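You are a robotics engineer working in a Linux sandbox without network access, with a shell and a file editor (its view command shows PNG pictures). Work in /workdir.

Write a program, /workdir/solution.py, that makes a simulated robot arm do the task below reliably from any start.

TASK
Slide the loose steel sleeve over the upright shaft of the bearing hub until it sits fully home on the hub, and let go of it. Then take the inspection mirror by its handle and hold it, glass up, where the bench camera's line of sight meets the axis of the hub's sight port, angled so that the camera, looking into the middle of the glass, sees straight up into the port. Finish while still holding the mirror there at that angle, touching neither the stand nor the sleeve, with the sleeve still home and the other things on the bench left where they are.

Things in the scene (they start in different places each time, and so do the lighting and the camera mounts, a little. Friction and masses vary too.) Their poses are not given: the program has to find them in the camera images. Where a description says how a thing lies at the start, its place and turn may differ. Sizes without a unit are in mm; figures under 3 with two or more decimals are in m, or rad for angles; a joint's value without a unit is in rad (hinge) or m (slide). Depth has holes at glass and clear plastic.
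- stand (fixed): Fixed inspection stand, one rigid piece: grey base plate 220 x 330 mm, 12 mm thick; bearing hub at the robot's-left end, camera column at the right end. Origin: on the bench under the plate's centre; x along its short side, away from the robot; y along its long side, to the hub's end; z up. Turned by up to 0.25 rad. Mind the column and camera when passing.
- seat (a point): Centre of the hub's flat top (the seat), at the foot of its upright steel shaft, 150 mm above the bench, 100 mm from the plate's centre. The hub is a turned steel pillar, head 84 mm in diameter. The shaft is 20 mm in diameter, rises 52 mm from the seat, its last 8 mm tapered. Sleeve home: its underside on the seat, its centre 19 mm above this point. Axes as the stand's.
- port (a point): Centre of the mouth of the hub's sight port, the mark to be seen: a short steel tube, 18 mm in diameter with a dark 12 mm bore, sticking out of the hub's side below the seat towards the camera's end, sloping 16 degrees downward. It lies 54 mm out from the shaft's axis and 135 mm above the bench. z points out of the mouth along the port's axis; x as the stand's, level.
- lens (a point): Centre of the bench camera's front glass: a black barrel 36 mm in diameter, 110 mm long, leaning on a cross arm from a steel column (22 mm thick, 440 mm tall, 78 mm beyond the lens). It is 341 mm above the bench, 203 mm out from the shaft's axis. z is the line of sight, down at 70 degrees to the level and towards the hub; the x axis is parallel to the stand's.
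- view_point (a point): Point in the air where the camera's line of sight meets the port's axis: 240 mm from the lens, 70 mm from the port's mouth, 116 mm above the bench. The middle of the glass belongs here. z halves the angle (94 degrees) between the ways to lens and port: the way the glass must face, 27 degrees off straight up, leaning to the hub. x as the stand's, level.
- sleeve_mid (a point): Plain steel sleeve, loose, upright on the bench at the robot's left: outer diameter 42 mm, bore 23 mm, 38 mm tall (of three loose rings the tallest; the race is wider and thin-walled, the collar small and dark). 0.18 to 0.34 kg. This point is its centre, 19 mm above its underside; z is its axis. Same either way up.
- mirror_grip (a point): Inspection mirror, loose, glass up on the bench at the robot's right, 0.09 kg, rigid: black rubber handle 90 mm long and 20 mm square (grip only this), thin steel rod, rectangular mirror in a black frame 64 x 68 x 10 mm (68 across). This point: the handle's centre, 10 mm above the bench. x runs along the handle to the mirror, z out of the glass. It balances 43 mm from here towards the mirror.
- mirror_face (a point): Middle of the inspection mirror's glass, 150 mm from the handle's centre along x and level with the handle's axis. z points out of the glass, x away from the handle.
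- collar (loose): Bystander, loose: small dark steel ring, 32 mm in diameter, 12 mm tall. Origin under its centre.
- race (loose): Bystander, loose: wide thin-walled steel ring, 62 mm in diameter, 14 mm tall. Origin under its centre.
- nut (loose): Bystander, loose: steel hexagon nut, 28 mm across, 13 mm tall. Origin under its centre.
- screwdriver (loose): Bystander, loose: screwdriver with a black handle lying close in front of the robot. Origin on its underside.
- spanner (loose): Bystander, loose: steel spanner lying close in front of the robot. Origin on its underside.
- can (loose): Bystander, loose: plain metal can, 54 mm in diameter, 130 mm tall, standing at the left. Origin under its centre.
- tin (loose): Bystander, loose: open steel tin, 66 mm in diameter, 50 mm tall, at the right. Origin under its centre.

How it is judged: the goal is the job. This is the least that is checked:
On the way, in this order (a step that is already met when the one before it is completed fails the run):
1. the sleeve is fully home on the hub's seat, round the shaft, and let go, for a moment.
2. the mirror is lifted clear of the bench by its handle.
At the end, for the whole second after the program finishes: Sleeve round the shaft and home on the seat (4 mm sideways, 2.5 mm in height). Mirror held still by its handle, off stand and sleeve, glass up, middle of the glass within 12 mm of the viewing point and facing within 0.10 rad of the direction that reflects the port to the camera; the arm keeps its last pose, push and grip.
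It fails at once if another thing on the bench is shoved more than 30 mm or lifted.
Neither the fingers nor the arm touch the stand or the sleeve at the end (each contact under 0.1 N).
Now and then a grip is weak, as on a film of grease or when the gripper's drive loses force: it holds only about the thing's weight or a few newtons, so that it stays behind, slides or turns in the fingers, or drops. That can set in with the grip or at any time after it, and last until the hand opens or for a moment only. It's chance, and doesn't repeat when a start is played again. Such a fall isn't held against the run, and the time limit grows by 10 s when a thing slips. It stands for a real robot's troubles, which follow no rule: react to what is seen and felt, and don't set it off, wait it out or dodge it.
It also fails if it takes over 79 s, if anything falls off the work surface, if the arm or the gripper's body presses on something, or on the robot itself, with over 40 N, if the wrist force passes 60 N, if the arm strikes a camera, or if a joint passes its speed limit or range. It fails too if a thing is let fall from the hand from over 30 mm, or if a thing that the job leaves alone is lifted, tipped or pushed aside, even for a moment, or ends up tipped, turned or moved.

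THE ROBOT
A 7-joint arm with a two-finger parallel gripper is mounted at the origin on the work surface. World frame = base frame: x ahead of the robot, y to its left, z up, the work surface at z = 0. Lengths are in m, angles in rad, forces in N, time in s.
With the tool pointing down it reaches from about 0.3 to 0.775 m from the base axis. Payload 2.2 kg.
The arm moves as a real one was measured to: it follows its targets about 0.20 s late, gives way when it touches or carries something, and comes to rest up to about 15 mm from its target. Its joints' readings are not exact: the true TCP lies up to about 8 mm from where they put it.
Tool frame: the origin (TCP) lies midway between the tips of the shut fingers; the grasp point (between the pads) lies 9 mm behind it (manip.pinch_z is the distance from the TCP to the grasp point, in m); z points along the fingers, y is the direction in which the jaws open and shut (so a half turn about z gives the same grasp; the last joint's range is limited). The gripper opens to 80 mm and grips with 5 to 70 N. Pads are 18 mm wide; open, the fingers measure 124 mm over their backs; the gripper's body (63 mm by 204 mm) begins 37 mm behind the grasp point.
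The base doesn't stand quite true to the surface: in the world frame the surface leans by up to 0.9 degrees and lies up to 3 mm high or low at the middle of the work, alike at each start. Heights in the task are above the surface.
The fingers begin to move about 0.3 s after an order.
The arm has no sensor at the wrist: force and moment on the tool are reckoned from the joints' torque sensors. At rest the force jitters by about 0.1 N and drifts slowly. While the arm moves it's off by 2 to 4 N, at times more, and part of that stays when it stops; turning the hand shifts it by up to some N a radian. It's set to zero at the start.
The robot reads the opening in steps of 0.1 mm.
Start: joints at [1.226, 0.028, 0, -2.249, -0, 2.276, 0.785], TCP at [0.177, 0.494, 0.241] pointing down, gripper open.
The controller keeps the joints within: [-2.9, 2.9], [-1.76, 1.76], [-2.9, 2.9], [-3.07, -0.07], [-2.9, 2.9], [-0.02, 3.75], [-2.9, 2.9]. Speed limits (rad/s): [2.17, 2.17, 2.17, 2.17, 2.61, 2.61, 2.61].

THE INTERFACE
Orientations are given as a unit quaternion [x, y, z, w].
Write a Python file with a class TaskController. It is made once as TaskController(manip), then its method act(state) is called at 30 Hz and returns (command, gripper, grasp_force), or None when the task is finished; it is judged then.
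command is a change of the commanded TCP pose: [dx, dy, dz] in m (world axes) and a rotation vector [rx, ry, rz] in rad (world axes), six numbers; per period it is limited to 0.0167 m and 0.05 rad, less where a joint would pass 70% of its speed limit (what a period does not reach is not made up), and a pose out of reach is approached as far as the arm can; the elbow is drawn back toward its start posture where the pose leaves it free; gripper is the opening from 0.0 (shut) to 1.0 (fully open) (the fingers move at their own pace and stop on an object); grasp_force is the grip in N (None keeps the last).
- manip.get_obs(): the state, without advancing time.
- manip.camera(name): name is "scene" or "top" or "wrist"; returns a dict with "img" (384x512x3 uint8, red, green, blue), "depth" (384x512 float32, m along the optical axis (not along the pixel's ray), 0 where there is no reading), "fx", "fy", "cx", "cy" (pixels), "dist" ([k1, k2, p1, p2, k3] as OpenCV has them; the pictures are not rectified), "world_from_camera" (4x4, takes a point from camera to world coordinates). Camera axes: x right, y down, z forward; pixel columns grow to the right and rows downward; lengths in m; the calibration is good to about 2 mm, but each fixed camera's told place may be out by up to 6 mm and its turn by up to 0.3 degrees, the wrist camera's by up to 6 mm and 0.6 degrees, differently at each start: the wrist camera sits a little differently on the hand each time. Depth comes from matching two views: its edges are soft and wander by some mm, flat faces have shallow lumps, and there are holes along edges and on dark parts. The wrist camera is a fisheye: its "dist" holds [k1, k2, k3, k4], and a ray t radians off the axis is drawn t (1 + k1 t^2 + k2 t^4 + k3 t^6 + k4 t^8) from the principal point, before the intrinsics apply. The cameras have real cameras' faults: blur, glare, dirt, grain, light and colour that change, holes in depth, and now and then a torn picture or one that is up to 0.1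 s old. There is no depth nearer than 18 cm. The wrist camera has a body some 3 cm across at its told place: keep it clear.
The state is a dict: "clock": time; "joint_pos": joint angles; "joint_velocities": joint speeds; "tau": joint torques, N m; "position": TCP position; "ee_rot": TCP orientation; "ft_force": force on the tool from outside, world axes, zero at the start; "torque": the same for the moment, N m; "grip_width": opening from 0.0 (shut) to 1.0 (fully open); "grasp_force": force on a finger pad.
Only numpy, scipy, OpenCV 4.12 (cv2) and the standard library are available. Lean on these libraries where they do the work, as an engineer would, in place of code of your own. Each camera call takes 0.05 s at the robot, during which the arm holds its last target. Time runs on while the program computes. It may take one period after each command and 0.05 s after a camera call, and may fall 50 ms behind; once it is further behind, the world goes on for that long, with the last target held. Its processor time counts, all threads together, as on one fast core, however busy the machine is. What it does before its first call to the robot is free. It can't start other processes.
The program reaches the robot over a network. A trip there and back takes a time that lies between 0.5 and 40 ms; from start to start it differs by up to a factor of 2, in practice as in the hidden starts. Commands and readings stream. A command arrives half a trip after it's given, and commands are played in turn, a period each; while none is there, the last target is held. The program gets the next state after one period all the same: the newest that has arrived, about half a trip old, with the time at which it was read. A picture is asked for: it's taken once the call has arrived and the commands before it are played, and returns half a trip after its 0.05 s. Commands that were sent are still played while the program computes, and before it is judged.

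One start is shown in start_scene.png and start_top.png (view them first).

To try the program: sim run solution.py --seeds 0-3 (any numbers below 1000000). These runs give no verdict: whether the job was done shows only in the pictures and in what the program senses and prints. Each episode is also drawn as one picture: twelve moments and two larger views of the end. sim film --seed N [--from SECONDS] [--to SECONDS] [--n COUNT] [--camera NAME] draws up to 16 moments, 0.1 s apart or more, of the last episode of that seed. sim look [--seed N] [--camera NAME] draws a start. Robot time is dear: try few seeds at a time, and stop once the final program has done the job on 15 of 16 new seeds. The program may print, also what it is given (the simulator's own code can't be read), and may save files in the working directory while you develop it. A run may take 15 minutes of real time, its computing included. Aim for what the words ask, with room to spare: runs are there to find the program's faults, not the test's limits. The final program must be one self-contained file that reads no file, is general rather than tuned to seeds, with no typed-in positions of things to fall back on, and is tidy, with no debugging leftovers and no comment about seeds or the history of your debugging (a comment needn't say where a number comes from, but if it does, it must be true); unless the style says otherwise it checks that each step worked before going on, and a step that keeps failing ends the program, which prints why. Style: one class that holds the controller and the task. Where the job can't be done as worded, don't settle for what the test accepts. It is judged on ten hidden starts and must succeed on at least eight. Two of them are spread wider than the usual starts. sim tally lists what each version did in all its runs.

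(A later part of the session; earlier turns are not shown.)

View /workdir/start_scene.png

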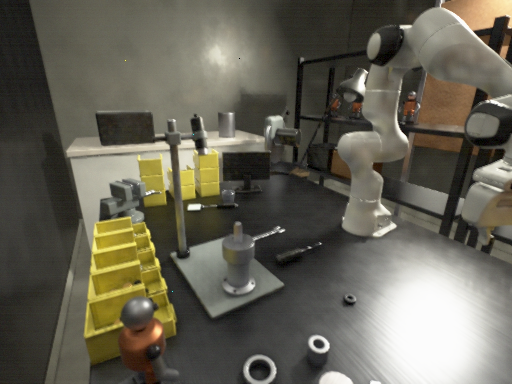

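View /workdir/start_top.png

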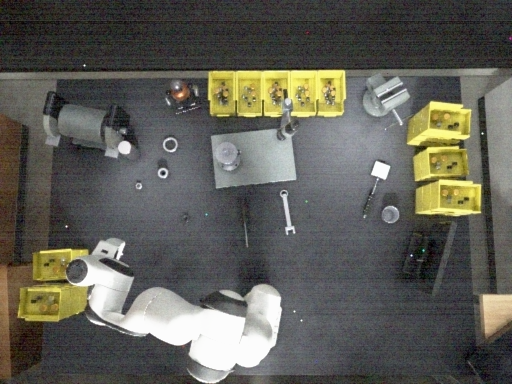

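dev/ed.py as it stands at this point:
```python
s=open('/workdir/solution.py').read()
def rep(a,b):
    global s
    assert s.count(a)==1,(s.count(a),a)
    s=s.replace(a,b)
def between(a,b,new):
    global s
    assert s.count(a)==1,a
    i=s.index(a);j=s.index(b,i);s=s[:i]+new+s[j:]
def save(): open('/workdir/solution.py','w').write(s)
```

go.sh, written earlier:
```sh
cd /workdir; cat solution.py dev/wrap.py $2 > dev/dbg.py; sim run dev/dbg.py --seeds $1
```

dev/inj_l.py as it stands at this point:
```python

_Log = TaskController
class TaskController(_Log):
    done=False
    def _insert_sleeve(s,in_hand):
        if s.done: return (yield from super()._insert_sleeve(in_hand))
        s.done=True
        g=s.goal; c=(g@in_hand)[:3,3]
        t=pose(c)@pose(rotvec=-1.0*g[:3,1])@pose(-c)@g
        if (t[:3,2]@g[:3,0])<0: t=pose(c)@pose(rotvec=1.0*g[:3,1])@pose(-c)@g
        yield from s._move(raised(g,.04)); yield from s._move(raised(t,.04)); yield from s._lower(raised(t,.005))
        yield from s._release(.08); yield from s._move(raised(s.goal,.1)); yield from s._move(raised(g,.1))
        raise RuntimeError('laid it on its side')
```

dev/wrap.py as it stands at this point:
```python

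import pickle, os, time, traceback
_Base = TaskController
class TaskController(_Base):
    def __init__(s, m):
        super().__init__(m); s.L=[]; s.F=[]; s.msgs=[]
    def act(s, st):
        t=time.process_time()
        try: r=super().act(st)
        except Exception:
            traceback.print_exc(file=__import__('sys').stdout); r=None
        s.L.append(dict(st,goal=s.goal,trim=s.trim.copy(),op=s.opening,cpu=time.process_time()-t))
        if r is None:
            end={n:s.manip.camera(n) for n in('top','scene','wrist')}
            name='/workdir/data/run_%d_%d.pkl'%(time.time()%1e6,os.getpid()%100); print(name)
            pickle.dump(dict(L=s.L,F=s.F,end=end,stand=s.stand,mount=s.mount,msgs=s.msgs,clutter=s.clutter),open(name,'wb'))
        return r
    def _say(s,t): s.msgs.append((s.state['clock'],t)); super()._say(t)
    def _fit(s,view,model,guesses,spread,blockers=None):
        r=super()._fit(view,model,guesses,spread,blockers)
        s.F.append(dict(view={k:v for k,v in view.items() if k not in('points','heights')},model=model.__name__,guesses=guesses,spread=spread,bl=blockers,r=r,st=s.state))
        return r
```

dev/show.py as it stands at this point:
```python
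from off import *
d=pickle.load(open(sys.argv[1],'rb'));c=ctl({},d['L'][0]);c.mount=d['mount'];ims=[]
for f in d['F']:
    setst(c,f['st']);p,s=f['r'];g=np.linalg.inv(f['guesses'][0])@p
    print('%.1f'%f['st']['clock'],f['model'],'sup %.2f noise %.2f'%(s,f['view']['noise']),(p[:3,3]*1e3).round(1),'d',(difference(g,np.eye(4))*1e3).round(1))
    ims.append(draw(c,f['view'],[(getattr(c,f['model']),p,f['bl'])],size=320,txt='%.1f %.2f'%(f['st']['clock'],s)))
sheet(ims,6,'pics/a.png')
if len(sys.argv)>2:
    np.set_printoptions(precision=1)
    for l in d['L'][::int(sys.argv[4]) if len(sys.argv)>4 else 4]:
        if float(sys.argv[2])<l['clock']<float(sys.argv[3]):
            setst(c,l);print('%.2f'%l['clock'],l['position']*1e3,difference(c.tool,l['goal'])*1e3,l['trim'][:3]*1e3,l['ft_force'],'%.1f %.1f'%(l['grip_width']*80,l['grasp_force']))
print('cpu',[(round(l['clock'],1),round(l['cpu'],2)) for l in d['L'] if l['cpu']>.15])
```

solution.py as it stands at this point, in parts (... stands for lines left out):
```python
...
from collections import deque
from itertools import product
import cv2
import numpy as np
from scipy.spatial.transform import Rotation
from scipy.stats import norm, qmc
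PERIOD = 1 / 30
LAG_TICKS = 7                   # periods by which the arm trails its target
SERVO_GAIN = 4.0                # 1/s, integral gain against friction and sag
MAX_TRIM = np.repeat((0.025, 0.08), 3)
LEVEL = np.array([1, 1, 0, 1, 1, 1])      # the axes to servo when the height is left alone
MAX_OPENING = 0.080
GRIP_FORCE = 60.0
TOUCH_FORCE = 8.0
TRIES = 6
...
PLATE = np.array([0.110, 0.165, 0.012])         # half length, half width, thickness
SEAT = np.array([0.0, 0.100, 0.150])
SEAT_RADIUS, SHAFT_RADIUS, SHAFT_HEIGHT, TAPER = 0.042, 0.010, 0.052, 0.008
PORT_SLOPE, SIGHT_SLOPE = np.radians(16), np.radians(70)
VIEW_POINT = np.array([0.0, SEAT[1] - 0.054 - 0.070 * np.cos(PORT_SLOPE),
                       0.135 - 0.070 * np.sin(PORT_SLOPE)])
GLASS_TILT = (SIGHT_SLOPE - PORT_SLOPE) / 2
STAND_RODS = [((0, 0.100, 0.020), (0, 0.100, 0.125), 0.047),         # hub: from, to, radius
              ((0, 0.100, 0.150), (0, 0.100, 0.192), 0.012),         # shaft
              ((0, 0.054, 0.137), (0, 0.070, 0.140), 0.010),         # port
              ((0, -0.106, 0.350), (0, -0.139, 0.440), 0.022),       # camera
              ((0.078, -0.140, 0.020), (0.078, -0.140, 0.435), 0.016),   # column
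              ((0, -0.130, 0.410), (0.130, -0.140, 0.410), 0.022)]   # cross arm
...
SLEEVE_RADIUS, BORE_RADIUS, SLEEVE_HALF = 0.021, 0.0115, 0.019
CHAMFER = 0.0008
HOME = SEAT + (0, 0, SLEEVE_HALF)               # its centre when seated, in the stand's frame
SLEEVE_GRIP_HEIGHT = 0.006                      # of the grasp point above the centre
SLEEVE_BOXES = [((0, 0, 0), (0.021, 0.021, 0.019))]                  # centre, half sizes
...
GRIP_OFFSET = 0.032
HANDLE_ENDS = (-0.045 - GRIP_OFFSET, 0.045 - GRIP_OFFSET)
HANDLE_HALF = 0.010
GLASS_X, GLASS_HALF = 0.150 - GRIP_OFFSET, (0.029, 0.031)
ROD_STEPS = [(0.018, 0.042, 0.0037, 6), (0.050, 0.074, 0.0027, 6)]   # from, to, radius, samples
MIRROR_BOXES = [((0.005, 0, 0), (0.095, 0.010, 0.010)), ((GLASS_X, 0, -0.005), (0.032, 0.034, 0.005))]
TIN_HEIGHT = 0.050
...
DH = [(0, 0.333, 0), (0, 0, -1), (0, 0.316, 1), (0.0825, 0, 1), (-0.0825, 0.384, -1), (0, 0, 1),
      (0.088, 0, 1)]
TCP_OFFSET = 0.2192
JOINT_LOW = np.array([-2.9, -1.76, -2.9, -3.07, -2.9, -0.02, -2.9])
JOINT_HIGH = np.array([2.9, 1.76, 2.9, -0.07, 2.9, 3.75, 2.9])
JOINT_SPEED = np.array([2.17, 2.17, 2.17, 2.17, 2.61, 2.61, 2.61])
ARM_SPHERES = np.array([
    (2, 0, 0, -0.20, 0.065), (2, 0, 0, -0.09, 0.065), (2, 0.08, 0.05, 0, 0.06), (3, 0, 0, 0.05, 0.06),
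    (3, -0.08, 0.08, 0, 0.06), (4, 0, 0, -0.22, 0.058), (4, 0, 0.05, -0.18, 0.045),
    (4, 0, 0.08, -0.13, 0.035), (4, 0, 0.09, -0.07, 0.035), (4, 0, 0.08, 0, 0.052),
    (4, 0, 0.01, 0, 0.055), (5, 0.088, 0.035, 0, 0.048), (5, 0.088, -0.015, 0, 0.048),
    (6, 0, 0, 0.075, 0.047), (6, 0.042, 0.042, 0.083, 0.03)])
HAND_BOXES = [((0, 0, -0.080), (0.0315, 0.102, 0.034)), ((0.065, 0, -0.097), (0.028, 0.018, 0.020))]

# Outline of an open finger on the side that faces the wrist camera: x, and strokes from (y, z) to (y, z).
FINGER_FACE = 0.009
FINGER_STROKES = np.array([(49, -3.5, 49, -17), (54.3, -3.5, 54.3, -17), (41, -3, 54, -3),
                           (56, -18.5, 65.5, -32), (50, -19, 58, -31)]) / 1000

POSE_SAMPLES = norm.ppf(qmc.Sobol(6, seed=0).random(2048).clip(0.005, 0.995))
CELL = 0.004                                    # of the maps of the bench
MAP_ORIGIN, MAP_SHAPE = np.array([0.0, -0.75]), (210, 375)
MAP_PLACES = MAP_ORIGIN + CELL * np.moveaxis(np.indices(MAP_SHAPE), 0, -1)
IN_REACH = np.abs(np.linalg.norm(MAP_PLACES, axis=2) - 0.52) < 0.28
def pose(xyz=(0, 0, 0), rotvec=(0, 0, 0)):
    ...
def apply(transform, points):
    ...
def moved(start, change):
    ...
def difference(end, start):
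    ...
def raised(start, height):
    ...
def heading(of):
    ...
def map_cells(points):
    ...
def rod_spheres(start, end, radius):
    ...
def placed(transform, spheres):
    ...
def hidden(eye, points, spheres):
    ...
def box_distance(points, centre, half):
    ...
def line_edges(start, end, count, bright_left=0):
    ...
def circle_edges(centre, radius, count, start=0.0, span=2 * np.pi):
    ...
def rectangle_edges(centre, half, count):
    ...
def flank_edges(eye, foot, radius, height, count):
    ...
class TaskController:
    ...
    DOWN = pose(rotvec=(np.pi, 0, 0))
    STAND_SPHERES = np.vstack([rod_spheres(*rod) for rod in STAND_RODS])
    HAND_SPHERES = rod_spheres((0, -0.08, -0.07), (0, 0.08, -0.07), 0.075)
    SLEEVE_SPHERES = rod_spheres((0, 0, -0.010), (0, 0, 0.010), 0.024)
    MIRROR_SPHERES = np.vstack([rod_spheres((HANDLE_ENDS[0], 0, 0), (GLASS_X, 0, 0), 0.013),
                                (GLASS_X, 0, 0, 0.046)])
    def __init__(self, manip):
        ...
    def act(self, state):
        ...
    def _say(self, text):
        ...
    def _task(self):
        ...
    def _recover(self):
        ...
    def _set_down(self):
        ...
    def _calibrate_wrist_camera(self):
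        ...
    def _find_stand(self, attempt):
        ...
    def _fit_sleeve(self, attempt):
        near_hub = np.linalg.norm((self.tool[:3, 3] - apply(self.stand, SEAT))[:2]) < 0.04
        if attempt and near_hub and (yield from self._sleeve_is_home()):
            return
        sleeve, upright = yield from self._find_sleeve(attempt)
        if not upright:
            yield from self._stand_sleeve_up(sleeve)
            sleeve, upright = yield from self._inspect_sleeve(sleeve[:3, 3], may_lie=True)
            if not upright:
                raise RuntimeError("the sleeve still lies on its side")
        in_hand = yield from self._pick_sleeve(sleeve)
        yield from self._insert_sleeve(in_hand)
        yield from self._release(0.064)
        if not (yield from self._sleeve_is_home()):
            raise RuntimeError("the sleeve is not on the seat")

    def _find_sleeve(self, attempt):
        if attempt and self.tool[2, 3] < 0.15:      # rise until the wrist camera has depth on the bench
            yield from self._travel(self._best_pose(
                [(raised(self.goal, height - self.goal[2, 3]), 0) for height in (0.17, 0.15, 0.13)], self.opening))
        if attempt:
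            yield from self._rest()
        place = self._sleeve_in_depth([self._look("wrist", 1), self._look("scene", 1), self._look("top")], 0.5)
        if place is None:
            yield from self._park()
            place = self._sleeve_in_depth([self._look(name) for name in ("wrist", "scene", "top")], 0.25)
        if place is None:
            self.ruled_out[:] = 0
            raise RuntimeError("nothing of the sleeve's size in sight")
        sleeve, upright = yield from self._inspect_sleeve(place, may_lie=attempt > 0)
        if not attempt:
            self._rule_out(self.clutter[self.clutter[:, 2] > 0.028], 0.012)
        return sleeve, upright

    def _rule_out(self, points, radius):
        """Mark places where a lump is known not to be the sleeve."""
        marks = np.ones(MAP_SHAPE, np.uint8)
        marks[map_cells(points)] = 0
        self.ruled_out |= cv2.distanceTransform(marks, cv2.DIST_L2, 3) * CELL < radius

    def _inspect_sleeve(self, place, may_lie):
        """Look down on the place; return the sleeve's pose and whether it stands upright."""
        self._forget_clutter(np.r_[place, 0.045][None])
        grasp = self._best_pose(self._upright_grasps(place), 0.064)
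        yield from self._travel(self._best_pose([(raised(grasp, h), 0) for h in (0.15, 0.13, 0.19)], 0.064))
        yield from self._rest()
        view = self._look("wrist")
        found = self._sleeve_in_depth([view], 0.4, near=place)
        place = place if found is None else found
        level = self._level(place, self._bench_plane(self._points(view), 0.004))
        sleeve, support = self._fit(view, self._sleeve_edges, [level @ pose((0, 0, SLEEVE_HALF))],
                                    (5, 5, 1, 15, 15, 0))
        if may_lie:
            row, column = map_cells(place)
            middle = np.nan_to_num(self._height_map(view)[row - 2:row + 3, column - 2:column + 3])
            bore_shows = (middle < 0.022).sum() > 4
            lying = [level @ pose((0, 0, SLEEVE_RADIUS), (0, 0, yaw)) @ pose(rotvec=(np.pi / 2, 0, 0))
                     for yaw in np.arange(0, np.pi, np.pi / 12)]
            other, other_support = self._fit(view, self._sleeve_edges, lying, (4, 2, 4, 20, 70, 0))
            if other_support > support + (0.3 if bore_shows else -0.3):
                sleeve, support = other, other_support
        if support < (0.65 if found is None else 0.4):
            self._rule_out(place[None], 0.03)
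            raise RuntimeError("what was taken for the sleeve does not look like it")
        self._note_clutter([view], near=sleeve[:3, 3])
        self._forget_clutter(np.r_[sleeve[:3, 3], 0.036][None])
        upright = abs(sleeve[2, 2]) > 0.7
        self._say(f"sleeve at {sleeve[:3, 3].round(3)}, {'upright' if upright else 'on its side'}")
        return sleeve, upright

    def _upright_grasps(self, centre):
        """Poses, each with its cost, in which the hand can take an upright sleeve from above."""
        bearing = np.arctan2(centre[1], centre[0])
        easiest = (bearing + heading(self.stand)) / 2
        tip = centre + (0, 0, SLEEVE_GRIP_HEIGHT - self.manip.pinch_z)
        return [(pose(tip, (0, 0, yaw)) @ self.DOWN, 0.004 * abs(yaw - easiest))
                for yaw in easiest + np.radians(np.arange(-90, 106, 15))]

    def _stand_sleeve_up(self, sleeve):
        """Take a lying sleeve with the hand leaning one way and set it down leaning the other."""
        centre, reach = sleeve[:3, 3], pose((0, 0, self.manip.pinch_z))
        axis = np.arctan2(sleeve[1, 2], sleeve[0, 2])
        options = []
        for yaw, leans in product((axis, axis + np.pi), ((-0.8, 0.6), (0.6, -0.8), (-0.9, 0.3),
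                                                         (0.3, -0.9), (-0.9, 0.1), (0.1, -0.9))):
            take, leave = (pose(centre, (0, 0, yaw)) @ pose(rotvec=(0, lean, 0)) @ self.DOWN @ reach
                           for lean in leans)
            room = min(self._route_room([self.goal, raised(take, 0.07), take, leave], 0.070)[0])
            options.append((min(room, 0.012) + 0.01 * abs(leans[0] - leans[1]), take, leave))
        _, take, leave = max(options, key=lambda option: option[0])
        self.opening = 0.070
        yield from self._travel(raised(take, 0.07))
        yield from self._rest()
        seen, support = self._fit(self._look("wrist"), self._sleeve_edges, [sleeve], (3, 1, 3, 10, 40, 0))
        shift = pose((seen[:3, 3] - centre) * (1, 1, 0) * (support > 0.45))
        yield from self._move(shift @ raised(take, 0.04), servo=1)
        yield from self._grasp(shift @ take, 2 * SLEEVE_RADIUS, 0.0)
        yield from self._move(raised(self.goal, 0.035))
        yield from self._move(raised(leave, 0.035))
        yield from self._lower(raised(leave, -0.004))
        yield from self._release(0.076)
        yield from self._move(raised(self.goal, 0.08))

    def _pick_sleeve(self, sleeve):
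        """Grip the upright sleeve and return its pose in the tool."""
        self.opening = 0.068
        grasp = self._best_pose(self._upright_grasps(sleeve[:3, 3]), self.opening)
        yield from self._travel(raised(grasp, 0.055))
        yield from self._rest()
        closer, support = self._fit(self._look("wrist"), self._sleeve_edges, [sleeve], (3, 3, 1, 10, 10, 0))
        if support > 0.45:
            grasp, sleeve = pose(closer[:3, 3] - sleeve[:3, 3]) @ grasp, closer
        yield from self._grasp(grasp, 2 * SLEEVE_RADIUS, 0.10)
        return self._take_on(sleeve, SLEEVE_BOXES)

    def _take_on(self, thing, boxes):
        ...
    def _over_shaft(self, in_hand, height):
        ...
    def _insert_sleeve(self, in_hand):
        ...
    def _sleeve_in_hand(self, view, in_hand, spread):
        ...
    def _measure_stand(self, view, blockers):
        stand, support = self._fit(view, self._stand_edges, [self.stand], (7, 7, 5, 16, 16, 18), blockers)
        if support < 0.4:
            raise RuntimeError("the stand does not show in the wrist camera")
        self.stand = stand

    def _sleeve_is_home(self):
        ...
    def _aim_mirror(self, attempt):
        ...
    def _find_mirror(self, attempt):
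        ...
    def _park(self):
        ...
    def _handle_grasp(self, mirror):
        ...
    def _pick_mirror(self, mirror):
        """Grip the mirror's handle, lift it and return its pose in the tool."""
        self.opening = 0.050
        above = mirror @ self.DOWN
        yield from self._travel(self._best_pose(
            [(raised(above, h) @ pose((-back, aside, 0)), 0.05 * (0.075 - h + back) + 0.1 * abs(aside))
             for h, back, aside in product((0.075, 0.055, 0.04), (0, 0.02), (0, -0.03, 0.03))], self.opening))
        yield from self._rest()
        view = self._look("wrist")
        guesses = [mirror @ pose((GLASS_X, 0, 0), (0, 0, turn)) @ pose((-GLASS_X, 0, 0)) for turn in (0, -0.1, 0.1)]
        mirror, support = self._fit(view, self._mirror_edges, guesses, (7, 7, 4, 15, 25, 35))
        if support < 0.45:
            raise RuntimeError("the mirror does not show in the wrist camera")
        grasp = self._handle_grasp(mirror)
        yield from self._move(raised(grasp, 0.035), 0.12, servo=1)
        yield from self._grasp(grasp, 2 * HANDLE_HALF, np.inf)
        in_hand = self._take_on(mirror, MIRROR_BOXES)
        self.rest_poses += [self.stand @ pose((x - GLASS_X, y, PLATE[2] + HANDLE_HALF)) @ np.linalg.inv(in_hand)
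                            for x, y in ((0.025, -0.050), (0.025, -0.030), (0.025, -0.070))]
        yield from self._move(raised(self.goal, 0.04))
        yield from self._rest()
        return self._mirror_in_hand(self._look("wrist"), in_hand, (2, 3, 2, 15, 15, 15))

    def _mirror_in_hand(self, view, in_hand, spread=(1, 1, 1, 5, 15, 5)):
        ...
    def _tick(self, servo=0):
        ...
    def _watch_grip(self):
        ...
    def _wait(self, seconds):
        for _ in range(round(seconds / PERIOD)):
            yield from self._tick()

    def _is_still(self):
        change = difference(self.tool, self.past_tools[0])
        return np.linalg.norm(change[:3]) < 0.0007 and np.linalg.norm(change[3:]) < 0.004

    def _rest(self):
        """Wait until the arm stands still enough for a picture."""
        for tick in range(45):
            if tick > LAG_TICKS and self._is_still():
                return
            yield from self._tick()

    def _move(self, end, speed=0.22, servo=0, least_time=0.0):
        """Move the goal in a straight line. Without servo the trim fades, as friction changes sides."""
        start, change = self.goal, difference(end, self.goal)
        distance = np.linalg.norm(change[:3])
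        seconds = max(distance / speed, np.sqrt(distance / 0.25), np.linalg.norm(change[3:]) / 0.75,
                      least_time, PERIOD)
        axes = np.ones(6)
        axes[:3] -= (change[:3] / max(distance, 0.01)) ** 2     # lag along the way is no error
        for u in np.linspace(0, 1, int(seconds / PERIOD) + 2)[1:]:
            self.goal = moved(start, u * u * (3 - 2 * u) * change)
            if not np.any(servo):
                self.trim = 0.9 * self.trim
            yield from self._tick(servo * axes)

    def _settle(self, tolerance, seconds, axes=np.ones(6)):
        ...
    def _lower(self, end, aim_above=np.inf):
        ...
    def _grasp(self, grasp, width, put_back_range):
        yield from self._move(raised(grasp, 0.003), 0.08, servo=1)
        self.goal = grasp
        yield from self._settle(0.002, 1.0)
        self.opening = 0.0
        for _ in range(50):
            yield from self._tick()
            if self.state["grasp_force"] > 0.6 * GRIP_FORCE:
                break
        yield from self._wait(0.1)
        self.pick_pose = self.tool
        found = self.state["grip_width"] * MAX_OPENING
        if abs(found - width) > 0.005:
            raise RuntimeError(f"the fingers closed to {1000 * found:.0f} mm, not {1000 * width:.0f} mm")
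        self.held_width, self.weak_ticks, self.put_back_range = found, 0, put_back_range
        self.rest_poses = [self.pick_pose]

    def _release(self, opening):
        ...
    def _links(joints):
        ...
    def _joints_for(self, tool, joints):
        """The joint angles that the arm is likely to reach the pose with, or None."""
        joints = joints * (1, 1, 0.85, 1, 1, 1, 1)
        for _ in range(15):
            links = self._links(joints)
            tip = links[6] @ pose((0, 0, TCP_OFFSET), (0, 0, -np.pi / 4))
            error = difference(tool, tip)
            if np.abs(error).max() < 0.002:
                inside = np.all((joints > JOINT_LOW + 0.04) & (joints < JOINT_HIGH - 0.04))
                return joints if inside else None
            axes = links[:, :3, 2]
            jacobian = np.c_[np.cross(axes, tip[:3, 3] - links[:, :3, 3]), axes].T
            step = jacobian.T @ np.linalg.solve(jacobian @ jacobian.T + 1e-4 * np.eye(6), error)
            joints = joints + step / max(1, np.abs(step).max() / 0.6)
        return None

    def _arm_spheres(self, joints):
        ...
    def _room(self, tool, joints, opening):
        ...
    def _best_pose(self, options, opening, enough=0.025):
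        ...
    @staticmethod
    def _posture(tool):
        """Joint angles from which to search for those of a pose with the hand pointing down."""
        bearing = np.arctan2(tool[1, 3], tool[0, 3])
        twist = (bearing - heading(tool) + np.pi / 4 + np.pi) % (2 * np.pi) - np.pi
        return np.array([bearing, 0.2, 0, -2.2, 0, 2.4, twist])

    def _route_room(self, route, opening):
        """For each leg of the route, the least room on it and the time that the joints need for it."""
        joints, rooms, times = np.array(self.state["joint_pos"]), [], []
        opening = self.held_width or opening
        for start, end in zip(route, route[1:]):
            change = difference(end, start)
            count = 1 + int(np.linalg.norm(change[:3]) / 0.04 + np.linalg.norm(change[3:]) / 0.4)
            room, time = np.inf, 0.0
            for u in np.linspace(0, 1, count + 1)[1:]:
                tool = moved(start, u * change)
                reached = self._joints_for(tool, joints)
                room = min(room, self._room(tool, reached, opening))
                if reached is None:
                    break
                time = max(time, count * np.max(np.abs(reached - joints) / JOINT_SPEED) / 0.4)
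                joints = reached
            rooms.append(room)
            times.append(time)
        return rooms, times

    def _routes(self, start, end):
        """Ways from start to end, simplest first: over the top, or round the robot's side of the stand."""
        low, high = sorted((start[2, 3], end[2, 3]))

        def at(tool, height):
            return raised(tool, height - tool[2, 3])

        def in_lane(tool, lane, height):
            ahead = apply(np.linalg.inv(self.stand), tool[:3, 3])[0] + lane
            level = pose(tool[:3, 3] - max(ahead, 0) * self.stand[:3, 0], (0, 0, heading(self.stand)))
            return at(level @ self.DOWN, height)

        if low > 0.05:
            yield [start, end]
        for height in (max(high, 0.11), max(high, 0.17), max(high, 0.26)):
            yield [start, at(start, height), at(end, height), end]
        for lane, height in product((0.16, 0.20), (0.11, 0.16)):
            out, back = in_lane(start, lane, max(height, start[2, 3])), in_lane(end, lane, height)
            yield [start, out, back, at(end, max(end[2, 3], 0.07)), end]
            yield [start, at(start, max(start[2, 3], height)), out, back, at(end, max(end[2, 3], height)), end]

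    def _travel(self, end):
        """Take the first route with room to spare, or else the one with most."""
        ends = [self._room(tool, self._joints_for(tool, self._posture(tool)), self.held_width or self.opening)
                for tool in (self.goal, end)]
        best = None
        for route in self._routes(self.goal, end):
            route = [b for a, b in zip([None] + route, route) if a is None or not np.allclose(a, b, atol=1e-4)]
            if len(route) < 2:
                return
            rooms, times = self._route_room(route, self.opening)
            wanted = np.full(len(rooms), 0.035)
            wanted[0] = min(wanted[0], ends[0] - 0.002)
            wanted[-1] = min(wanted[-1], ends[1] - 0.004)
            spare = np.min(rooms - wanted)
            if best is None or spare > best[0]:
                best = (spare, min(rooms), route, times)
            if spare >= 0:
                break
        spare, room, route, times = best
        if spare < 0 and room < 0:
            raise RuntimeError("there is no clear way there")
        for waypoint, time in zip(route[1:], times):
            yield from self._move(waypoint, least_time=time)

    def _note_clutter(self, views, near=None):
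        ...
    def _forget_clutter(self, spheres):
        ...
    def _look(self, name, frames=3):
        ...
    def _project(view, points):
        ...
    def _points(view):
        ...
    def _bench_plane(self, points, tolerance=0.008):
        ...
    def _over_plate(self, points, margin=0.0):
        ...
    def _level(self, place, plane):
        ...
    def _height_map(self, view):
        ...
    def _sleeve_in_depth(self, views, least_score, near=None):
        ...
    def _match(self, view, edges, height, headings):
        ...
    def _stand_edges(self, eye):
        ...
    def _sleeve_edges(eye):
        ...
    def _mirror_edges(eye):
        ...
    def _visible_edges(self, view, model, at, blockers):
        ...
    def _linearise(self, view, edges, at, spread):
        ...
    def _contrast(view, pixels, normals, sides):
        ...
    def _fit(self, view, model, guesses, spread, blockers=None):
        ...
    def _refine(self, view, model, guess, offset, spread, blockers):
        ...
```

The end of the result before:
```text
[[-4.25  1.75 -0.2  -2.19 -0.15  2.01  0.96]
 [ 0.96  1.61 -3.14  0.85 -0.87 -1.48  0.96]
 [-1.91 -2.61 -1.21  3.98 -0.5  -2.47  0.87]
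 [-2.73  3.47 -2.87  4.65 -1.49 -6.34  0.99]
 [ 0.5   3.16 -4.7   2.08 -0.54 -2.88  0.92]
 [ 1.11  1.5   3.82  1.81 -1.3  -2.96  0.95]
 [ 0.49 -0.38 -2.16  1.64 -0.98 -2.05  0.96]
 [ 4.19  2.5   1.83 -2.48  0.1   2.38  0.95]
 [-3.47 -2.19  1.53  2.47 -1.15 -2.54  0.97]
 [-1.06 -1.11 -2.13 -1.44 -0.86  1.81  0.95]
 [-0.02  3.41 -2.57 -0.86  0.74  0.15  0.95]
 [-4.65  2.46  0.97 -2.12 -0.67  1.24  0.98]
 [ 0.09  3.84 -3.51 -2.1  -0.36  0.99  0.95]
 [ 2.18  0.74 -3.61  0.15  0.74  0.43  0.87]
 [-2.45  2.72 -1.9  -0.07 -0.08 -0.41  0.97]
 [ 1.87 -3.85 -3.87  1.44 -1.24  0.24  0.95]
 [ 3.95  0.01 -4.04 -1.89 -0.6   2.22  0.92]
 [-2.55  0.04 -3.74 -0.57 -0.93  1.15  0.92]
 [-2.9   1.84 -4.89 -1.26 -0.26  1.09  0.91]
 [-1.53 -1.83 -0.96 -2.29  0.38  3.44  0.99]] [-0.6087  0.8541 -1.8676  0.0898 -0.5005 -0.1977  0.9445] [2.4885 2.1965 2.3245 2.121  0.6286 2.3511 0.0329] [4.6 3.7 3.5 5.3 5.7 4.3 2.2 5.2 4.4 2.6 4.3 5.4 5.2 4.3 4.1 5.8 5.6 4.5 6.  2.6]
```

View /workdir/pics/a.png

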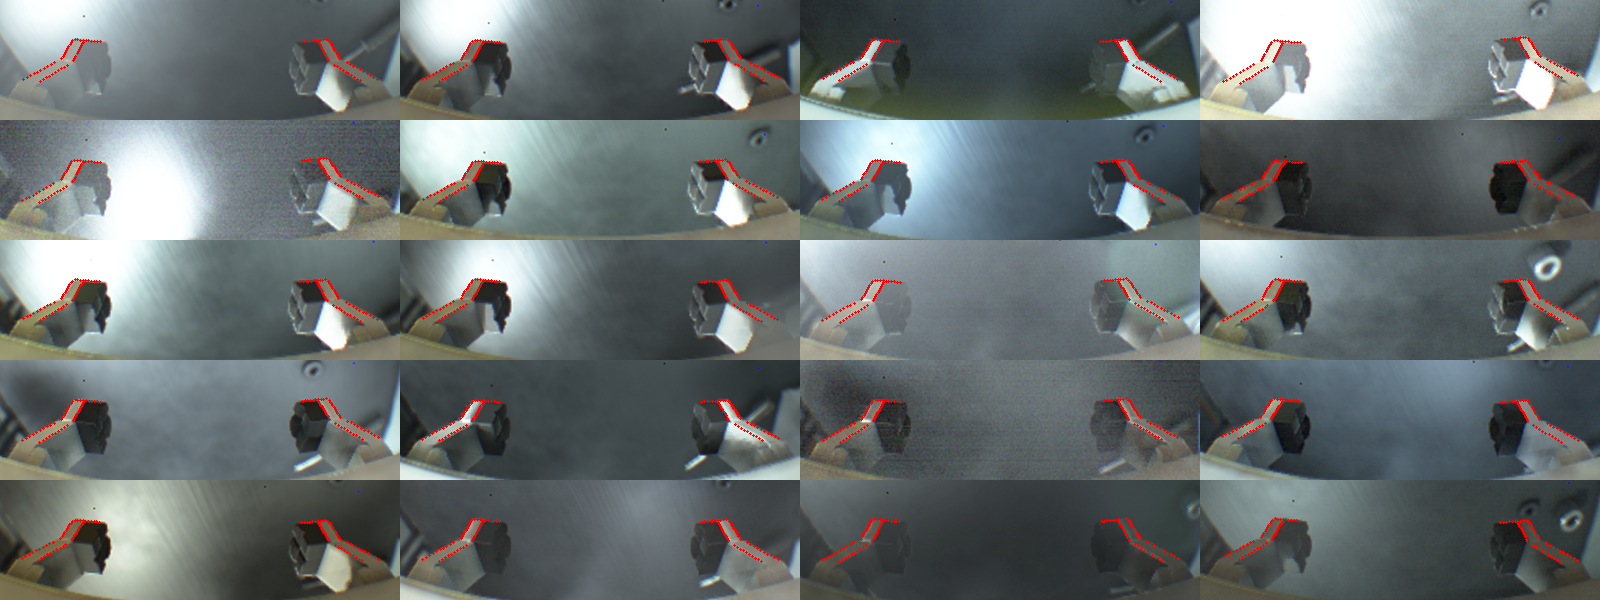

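```bash
cd /workdir/dev; python3 - <<'E'
from ed import *
rep('''[(49, -3.5, 49, -17), (54.3, -3.5, 54.3, -17), (41, -3, 54, -3),
                           (56, -18.5, 65.5, -32), (50, -19, 58, -31)]''','''[(49, -4.5, 49, -18), (54.3, -4.5, 54.3, -18), (41, -4, 54, -4),
                           (56, -19.5, 65.5, -33), (50, -20, 58, -32)]''')
between("    def _inspect_sleeve(","    def _upright_grasps(",'''    def _inspect_sleeve(self, place):
        """Look down on the place; return the sleeve's pose and whether it stands upright."""
        self._forget_clutter(np.r_[place, 0.045][None])
        grasp = self._best_pose(self._upright_grasps(place), 0.064)
        yield from self._travel(self._best_pose([(raised(grasp, h), 0) for h in (0.16, 0.14, 0.20)], 0.064))
        yield from self._rest()
        view = self._look("wrist")
        sleeve = self._sleeve_from_points(view, place)
        if sleeve is None:
            sleeve, support = self._fit(view, self._sleeve_edges, [pose(place)], (6, 6, 3, 15, 15, 0))
            if support < 0.65:
                self._rule_out(place[None], 0.03)
                raise RuntimeError("what was taken for the sleeve does not look like it")
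        self._note_clutter([view], near=sleeve[:3, 3])
        self._forget_clutter(np.r_[sleeve[:3, 3], 0.034][None])
        upright = abs(sleeve[2, 2]) > 0.7
        self._say(f"sleeve at {sleeve[:3, 3].round(3)}, {'upright' if upright else 'on its side'}")
        return sleeve, upright

    def _sleeve_from_points(self, view, near):
        """The sleeve's pose from the depth of its top: a ring if it stands, a ridge if it lies; or None."""
        place = self._sleeve_in_depth([view], 0.3, near)
        if place is None:
            return None
        level = self._level(place, self._bench_plane(self._points(view), 0.004))
        points = apply(np.linalg.inv(level), self._points(view))
        points = points[(np.hypot(points[:, 0], points[:, 1]) < 0.032) & (points[:, 2] < 0.06)]
        if (points[:, 2] > 0.031).sum() < 40:
            return None
        top = np.percentile(points[points[:, 2] > 0.031, 2], 85)
        cap = points[points[:, 2] > top - 0.007, :2].astype(np.float32)
        centre, radius = cv2.minEnclosingCircle(cap)
        if not 0.017 < radius < 0.029:
            return None
        if (np.linalg.norm(cap - centre, axis=1) < 0.007).mean() < 0.05:
            return level @ pose((*centre, top - SLEEVE_HALF))
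        ridge = points[points[:, 2] > top - 0.003, :2]
        axis = np.linalg.eigh(np.cov(ridge.T))[1][:, 1]
        return level @ pose((*centre, top - SLEEVE_RADIUS), np.pi / 2 * np.array([-axis[1], axis[0], 0]))

''')
rep("self._inspect_sleeve(place, may_lie=attempt > 0)","self._inspect_sleeve(place)")
rep("self._inspect_sleeve(sleeve[:3, 3], may_lie=True)","self._inspect_sleeve(sleeve[:3, 3])")
rep('''        if support > 0.45:
            grasp, sleeve''','''        if support > 0.62 and np.linalg.norm(difference(closer, sleeve)[:3]) < 0.005:
            grasp, sleeve''')
rep("[sleeve], (3, 3, 1, 10, 10, 0))","[sleeve], (2, 2, 1, 10, 10, 0))")
between('''        yield from self._travel(raised(take, 0.07))
        yield from self._rest()''','''        yield from self._move(raised(self.goal, 0.035))''','''        yield from self._travel(raised(take, 0.07))
        yield from self._rest()
        yield from self._grasp(take, 2 * SLEEVE_RADIUS, 0.0)
''')
rep('''            room = min(self._route_room([self.goal, raised(take, 0.07), take, leave], 0.070)[0])''','''            room = min(self._route_room([self.goal, raised(take, 0.07), take, leave], 0.070))''')
# joint timing in every move
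between("    def _route_room(","    def _routes(",'''    def _along(self, start, end, joints):
        """Poses along a straight move, each with its joint angles (None if it is out of reach)."""
        change = difference(end, start)
        count = 1 + int(np.linalg.norm(change[:3]) / 0.04 + np.linalg.norm(change[3:]) / 0.3)
        for u in np.linspace(0, 1, count + 1):
            tool = moved(start, u * change)
            joints = None if joints is None else self._joints_for(tool, joints)
            yield tool, joints

    def _joint_time(self, end):
        """The time that a move to the end pose needs for the joints to stay well under their limits."""
        path = [joints for _, joints in self._along(self.goal, end, self.state["joint_pos"]) if joints is not None]
        if len(path) < 2:
            return 0.0
        return (len(path) - 1) * np.max(np.abs(np.diff(path, axis=0)) / JOINT_SPEED) / 0.36

    def _route_room(self, route, opening):
        """The least room on each leg of the route."""
        joints, rooms = self.state["joint_pos"], []
        for start, end in zip(route, route[1:]):
            path = list(self._along(start, end, joints))[1:]
            rooms.append(min(self._room(tool, angles, self.held_width or opening) for tool, angles in path))
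            joints = path[-1][1]
        return np.array(rooms)

''')
rep("rooms, times = self._route_room(route, self.opening)","rooms = self._route_room(route, self.opening)")
rep("best = (spare, min(rooms), route, times)","best = (spare, rooms.min(), route)")
rep("spare, room, route, times = best","spare, room, route = best")
rep('''        for waypoint, time in zip(route[1:], times):
            yield from self._move(waypoint, least_time=time)''','''        for waypoint in route[1:]:
            yield from self._move(waypoint)''')
rep("def _move(self, end, speed=0.22, servo=0, least_time=0.0):","def _move(self, end, speed=0.22, servo=0):")
rep("                      least_time, PERIOD)","                      self._joint_time(end))")
rep("joints = joints * (1, 1, 0.85, 1, 1, 1, 1)","joints = np.multiply(joints, (1, 1, 0.85, 1, 1, 1, 1))     # the elbow is drawn back")
between("    def _rest(","    def _move(",'''    def _rest(self, touching=False):
        """Wait until the arm stands still enough for a picture.

        If it stands far from its target with nothing in the way, the robot has cut some commands
        short: the target is then taken to be where the arm is, and the rest is made up.
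        """
        for _ in range(2):
            for tick in range(45):
                if tick > LAG_TICKS and self._is_still():
                    break
                yield from self._tick()
            missing = difference(self.sent, self.tool)
            if touching or np.linalg.norm(missing[:3]) < 0.020 and np.linalg.norm(missing[3:]) < 0.06:
                return
            goal, self.goal, self.sent, self.trim = self.goal, self.tool, self.tool, np.zeros(6)
            yield from self._move(goal, 0.08)

''')
rep('''            yield from self._rest()
            view = self._look("wrist")
            spread = (1.5''','''            yield from self._rest(touching=True)
            view = self._look("wrist")
            spread = (1.5''')
rep("[self.stand], (7, 7, 5, 16, 16, 18), blockers)","[self.stand], (9, 8, 5, 16, 16, 18), blockers)")
rep('''        mirror, support = self._fit(view, self._mirror_edges, guesses, (7, 7, 4, 15, 25, 35))
        if support < 0.45:
            raise RuntimeError("the mirror does not show in the wrist camera")
''','''        seen, support = self._fit(view, self._mirror_edges, guesses, (9, 9, 4, 15, 25, 35))
        if support < 0.5:
            raise RuntimeError("the mirror does not show in the wrist camera")
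        self.clutter = self.clutter + (apply(seen, (GLASS_X, 0, 0)) - apply(mirror, (GLASS_X, 0, 0))) * (1, 1, 0)
        mirror = seen
''')
save()
E
cd ..; sed -i "s/model=model.__name__/model=model.__name__.replace('<lambda>','finger')/" dev/wrap.py
sed -i "s/^for f in d\['F'\]:/for f in [f for f in d['F'] if f['model']!='finger']:/" dev/show.py
sed -i "s/c.mount=d\['mount'\];$/X/; s/;c.mount=d\['mount'\]$/;c.mount=c.told_mount=d['mount']/" dev/endchk.py
cat > dev/inj_l.py <<'E'

_Log = TaskController
class TaskController(_Log):
    done=False
    def _pick_sleeve(s,sleeve):
        if s.done: return (yield from super()._pick_sleeve(sleeve))
        s.done=True; a=sleeve[0,3]*1000
        yield from s._stand_sleeve_up(pose(sleeve[:3,3]+(0,0,.002),np.pi/2*np.array([np.cos(a),np.sin(a),0])))
        raise RuntimeError('laid it on its side')
E
grep -n "_move(raised(grasp, 0.003)" solution.py; bash dev/go.sh 24-26 dev/inj_l.py
```

```text
675:        yield from self._move(raised(grasp, 0.003), 0.08, servo=1)
seed 24: ran (66.09 s, 1.62 s of it while the program computed)
  peaks (forces smoothed over 0.04 s; joint_speed as a share of its limit): {'wrist_N': 7.66, 'joint_speed': 0.57}
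  printed:
      0.0 s  wrist camera [-4.6  3.  -2. ] mm from its told place
      0.0 s  stand at [ 0.535 -0.062], turned 0.00
      3.4 s  sleeve at [0.45  0.295 0.02 ], upright
     16.6 s  failed to fit the sleeve: laid it on its side
     22.5 s  sleeve at [0.456 0.288 0.02 ], on its side
     35.9 s  sleeve at [0.454 0.282 0.02 ], upright
     48.0 s  sleeve lowered to [-2.   0.  -3.5] mm from home
     50.1 s  the ring round the shaft stands 38.2 mm above the seat
     50.1 s  mirror at [ 0.404 -0.267], turned -0.45
     61.6 s  glass 35.6 mm and 0.021 rad from the viewing pose
     63.5 s  glass 1.4 mm and 0.007 rad from the viewing pose
     64.4 s  glass 1.5 mm and 0.011 rad from the viewing pose
     64.4 s  done
    /workdir/data/run_226905_62.pkl
seed 25: ran (66.59 s, 1.52 s of it while the program computed)
  peaks (forces smoothed over 0.04 s; joint_speed as a share of its limit): {'wrist_N': 6.61, 'joint_speed': 0.55}
  printed:
      0.0 s  wrist camera [2.5 2.1 0.6] mm from its told place
      0.0 s  stand at [ 0.483 -0.081], turned -0.06
      3.0 s  sleeve at [0.352 0.315 0.02 ], upright
     16.3 s  failed to fit the sleeve: laid it on its side
     20.9 s  sleeve at [0.36  0.308 0.021], on its side
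     36.9 s  sleeve at [0.36 0.3  0.02], upright
     48.5 s  sleeve lowered to [-0.5  0.3  0.4] mm from home
     50.6 s  the ring round the shaft stands 38.1 mm above the seat
     50.6 s  mirror at [ 0.39  -0.325], turned -0.09
     62.5 s  glass 33.2 mm and 0.023 rad from the viewing pose
     64.0 s  glass 1.2 mm and 0.006 rad from the viewing pose
     65.0 s  glass 1.1 mm and 0.009 rad from the viewing pose
     65.0 s  done
    /workdir/data/run_226909_63.pkl
seed 26: ran (64.46 s, 1.85 s of it while the program computed)
  peaks (forces smoothed over 0.04 s; joint_speed as a share of its limit): {'wrist_N': 13.47, 'joint_speed': 0.5}
  printed:
      0.0 s  wrist camera [ 4.  -0.1  1.8] mm from its told place
      0.0 s  stand at [ 0.546 -0.026], turned 0.11
      5.3 s  sleeve at [0.584 0.376 0.025], upright
     16.7 s  failed to fit the sleeve: laid it on its side
     21.0 s  sleeve at [0.584 0.393 0.026], on its side
     34.7 s  sleeve at [0.589 0.396 0.025], upright
     45.5 s  sleeve lowered to [-0.2 -0.1  0.7] mm from home
     47.6 s  the ring round the shaft stands 38.0 mm above the seat
     47.6 s  mirror at [ 0.496 -0.279], turned -0.52
     60.3 s  glass 34.1 mm and 0.021 rad from the viewing pose
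     61.9 s  glass 1.8 mm and 0.003 rad from the viewing pose
     62.8 s  glass 2.3 mm and 0.009 rad from the viewing pose
     62.8 s  done
    /workdir/data/run_226907_64.pkl
seed 24 drawn, picture: /workdir/pics/film_49_24.png
seed 25 drawn, picture: /workdir/pics/film_49_25.png
seed 26 drawn, picture: /workdir/pics/film_49_26.png
3 run
```

View /workdir/pics/film_49_25.png

```bash
cd /workdir; wc -l solution.py; sed -n 1,520p solution.py
```

```bash
cd /workdir; sed -n '521,$p' solution.py
```

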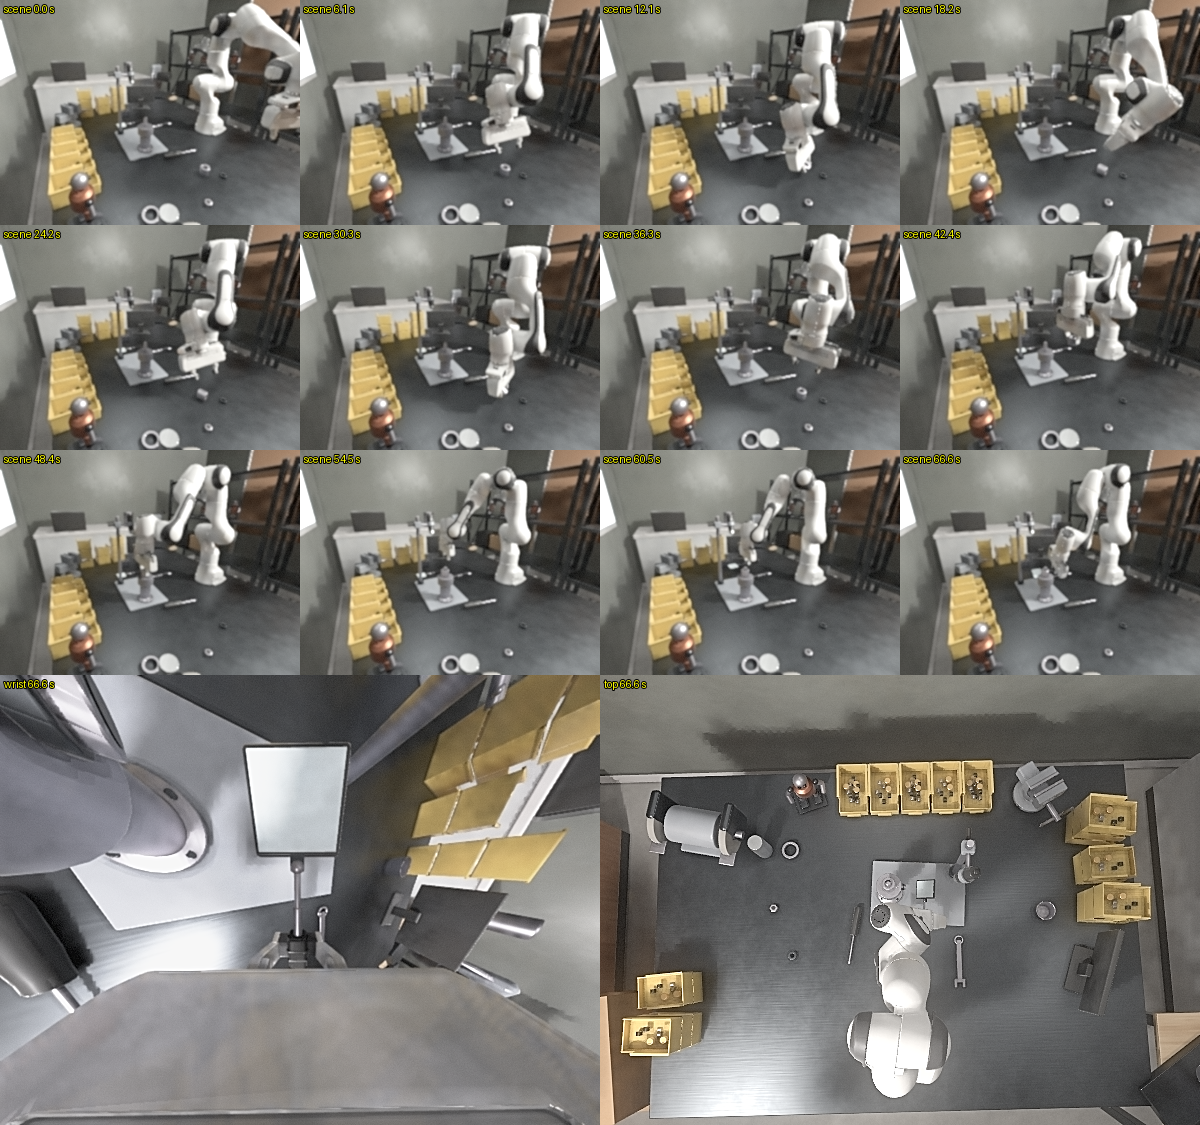

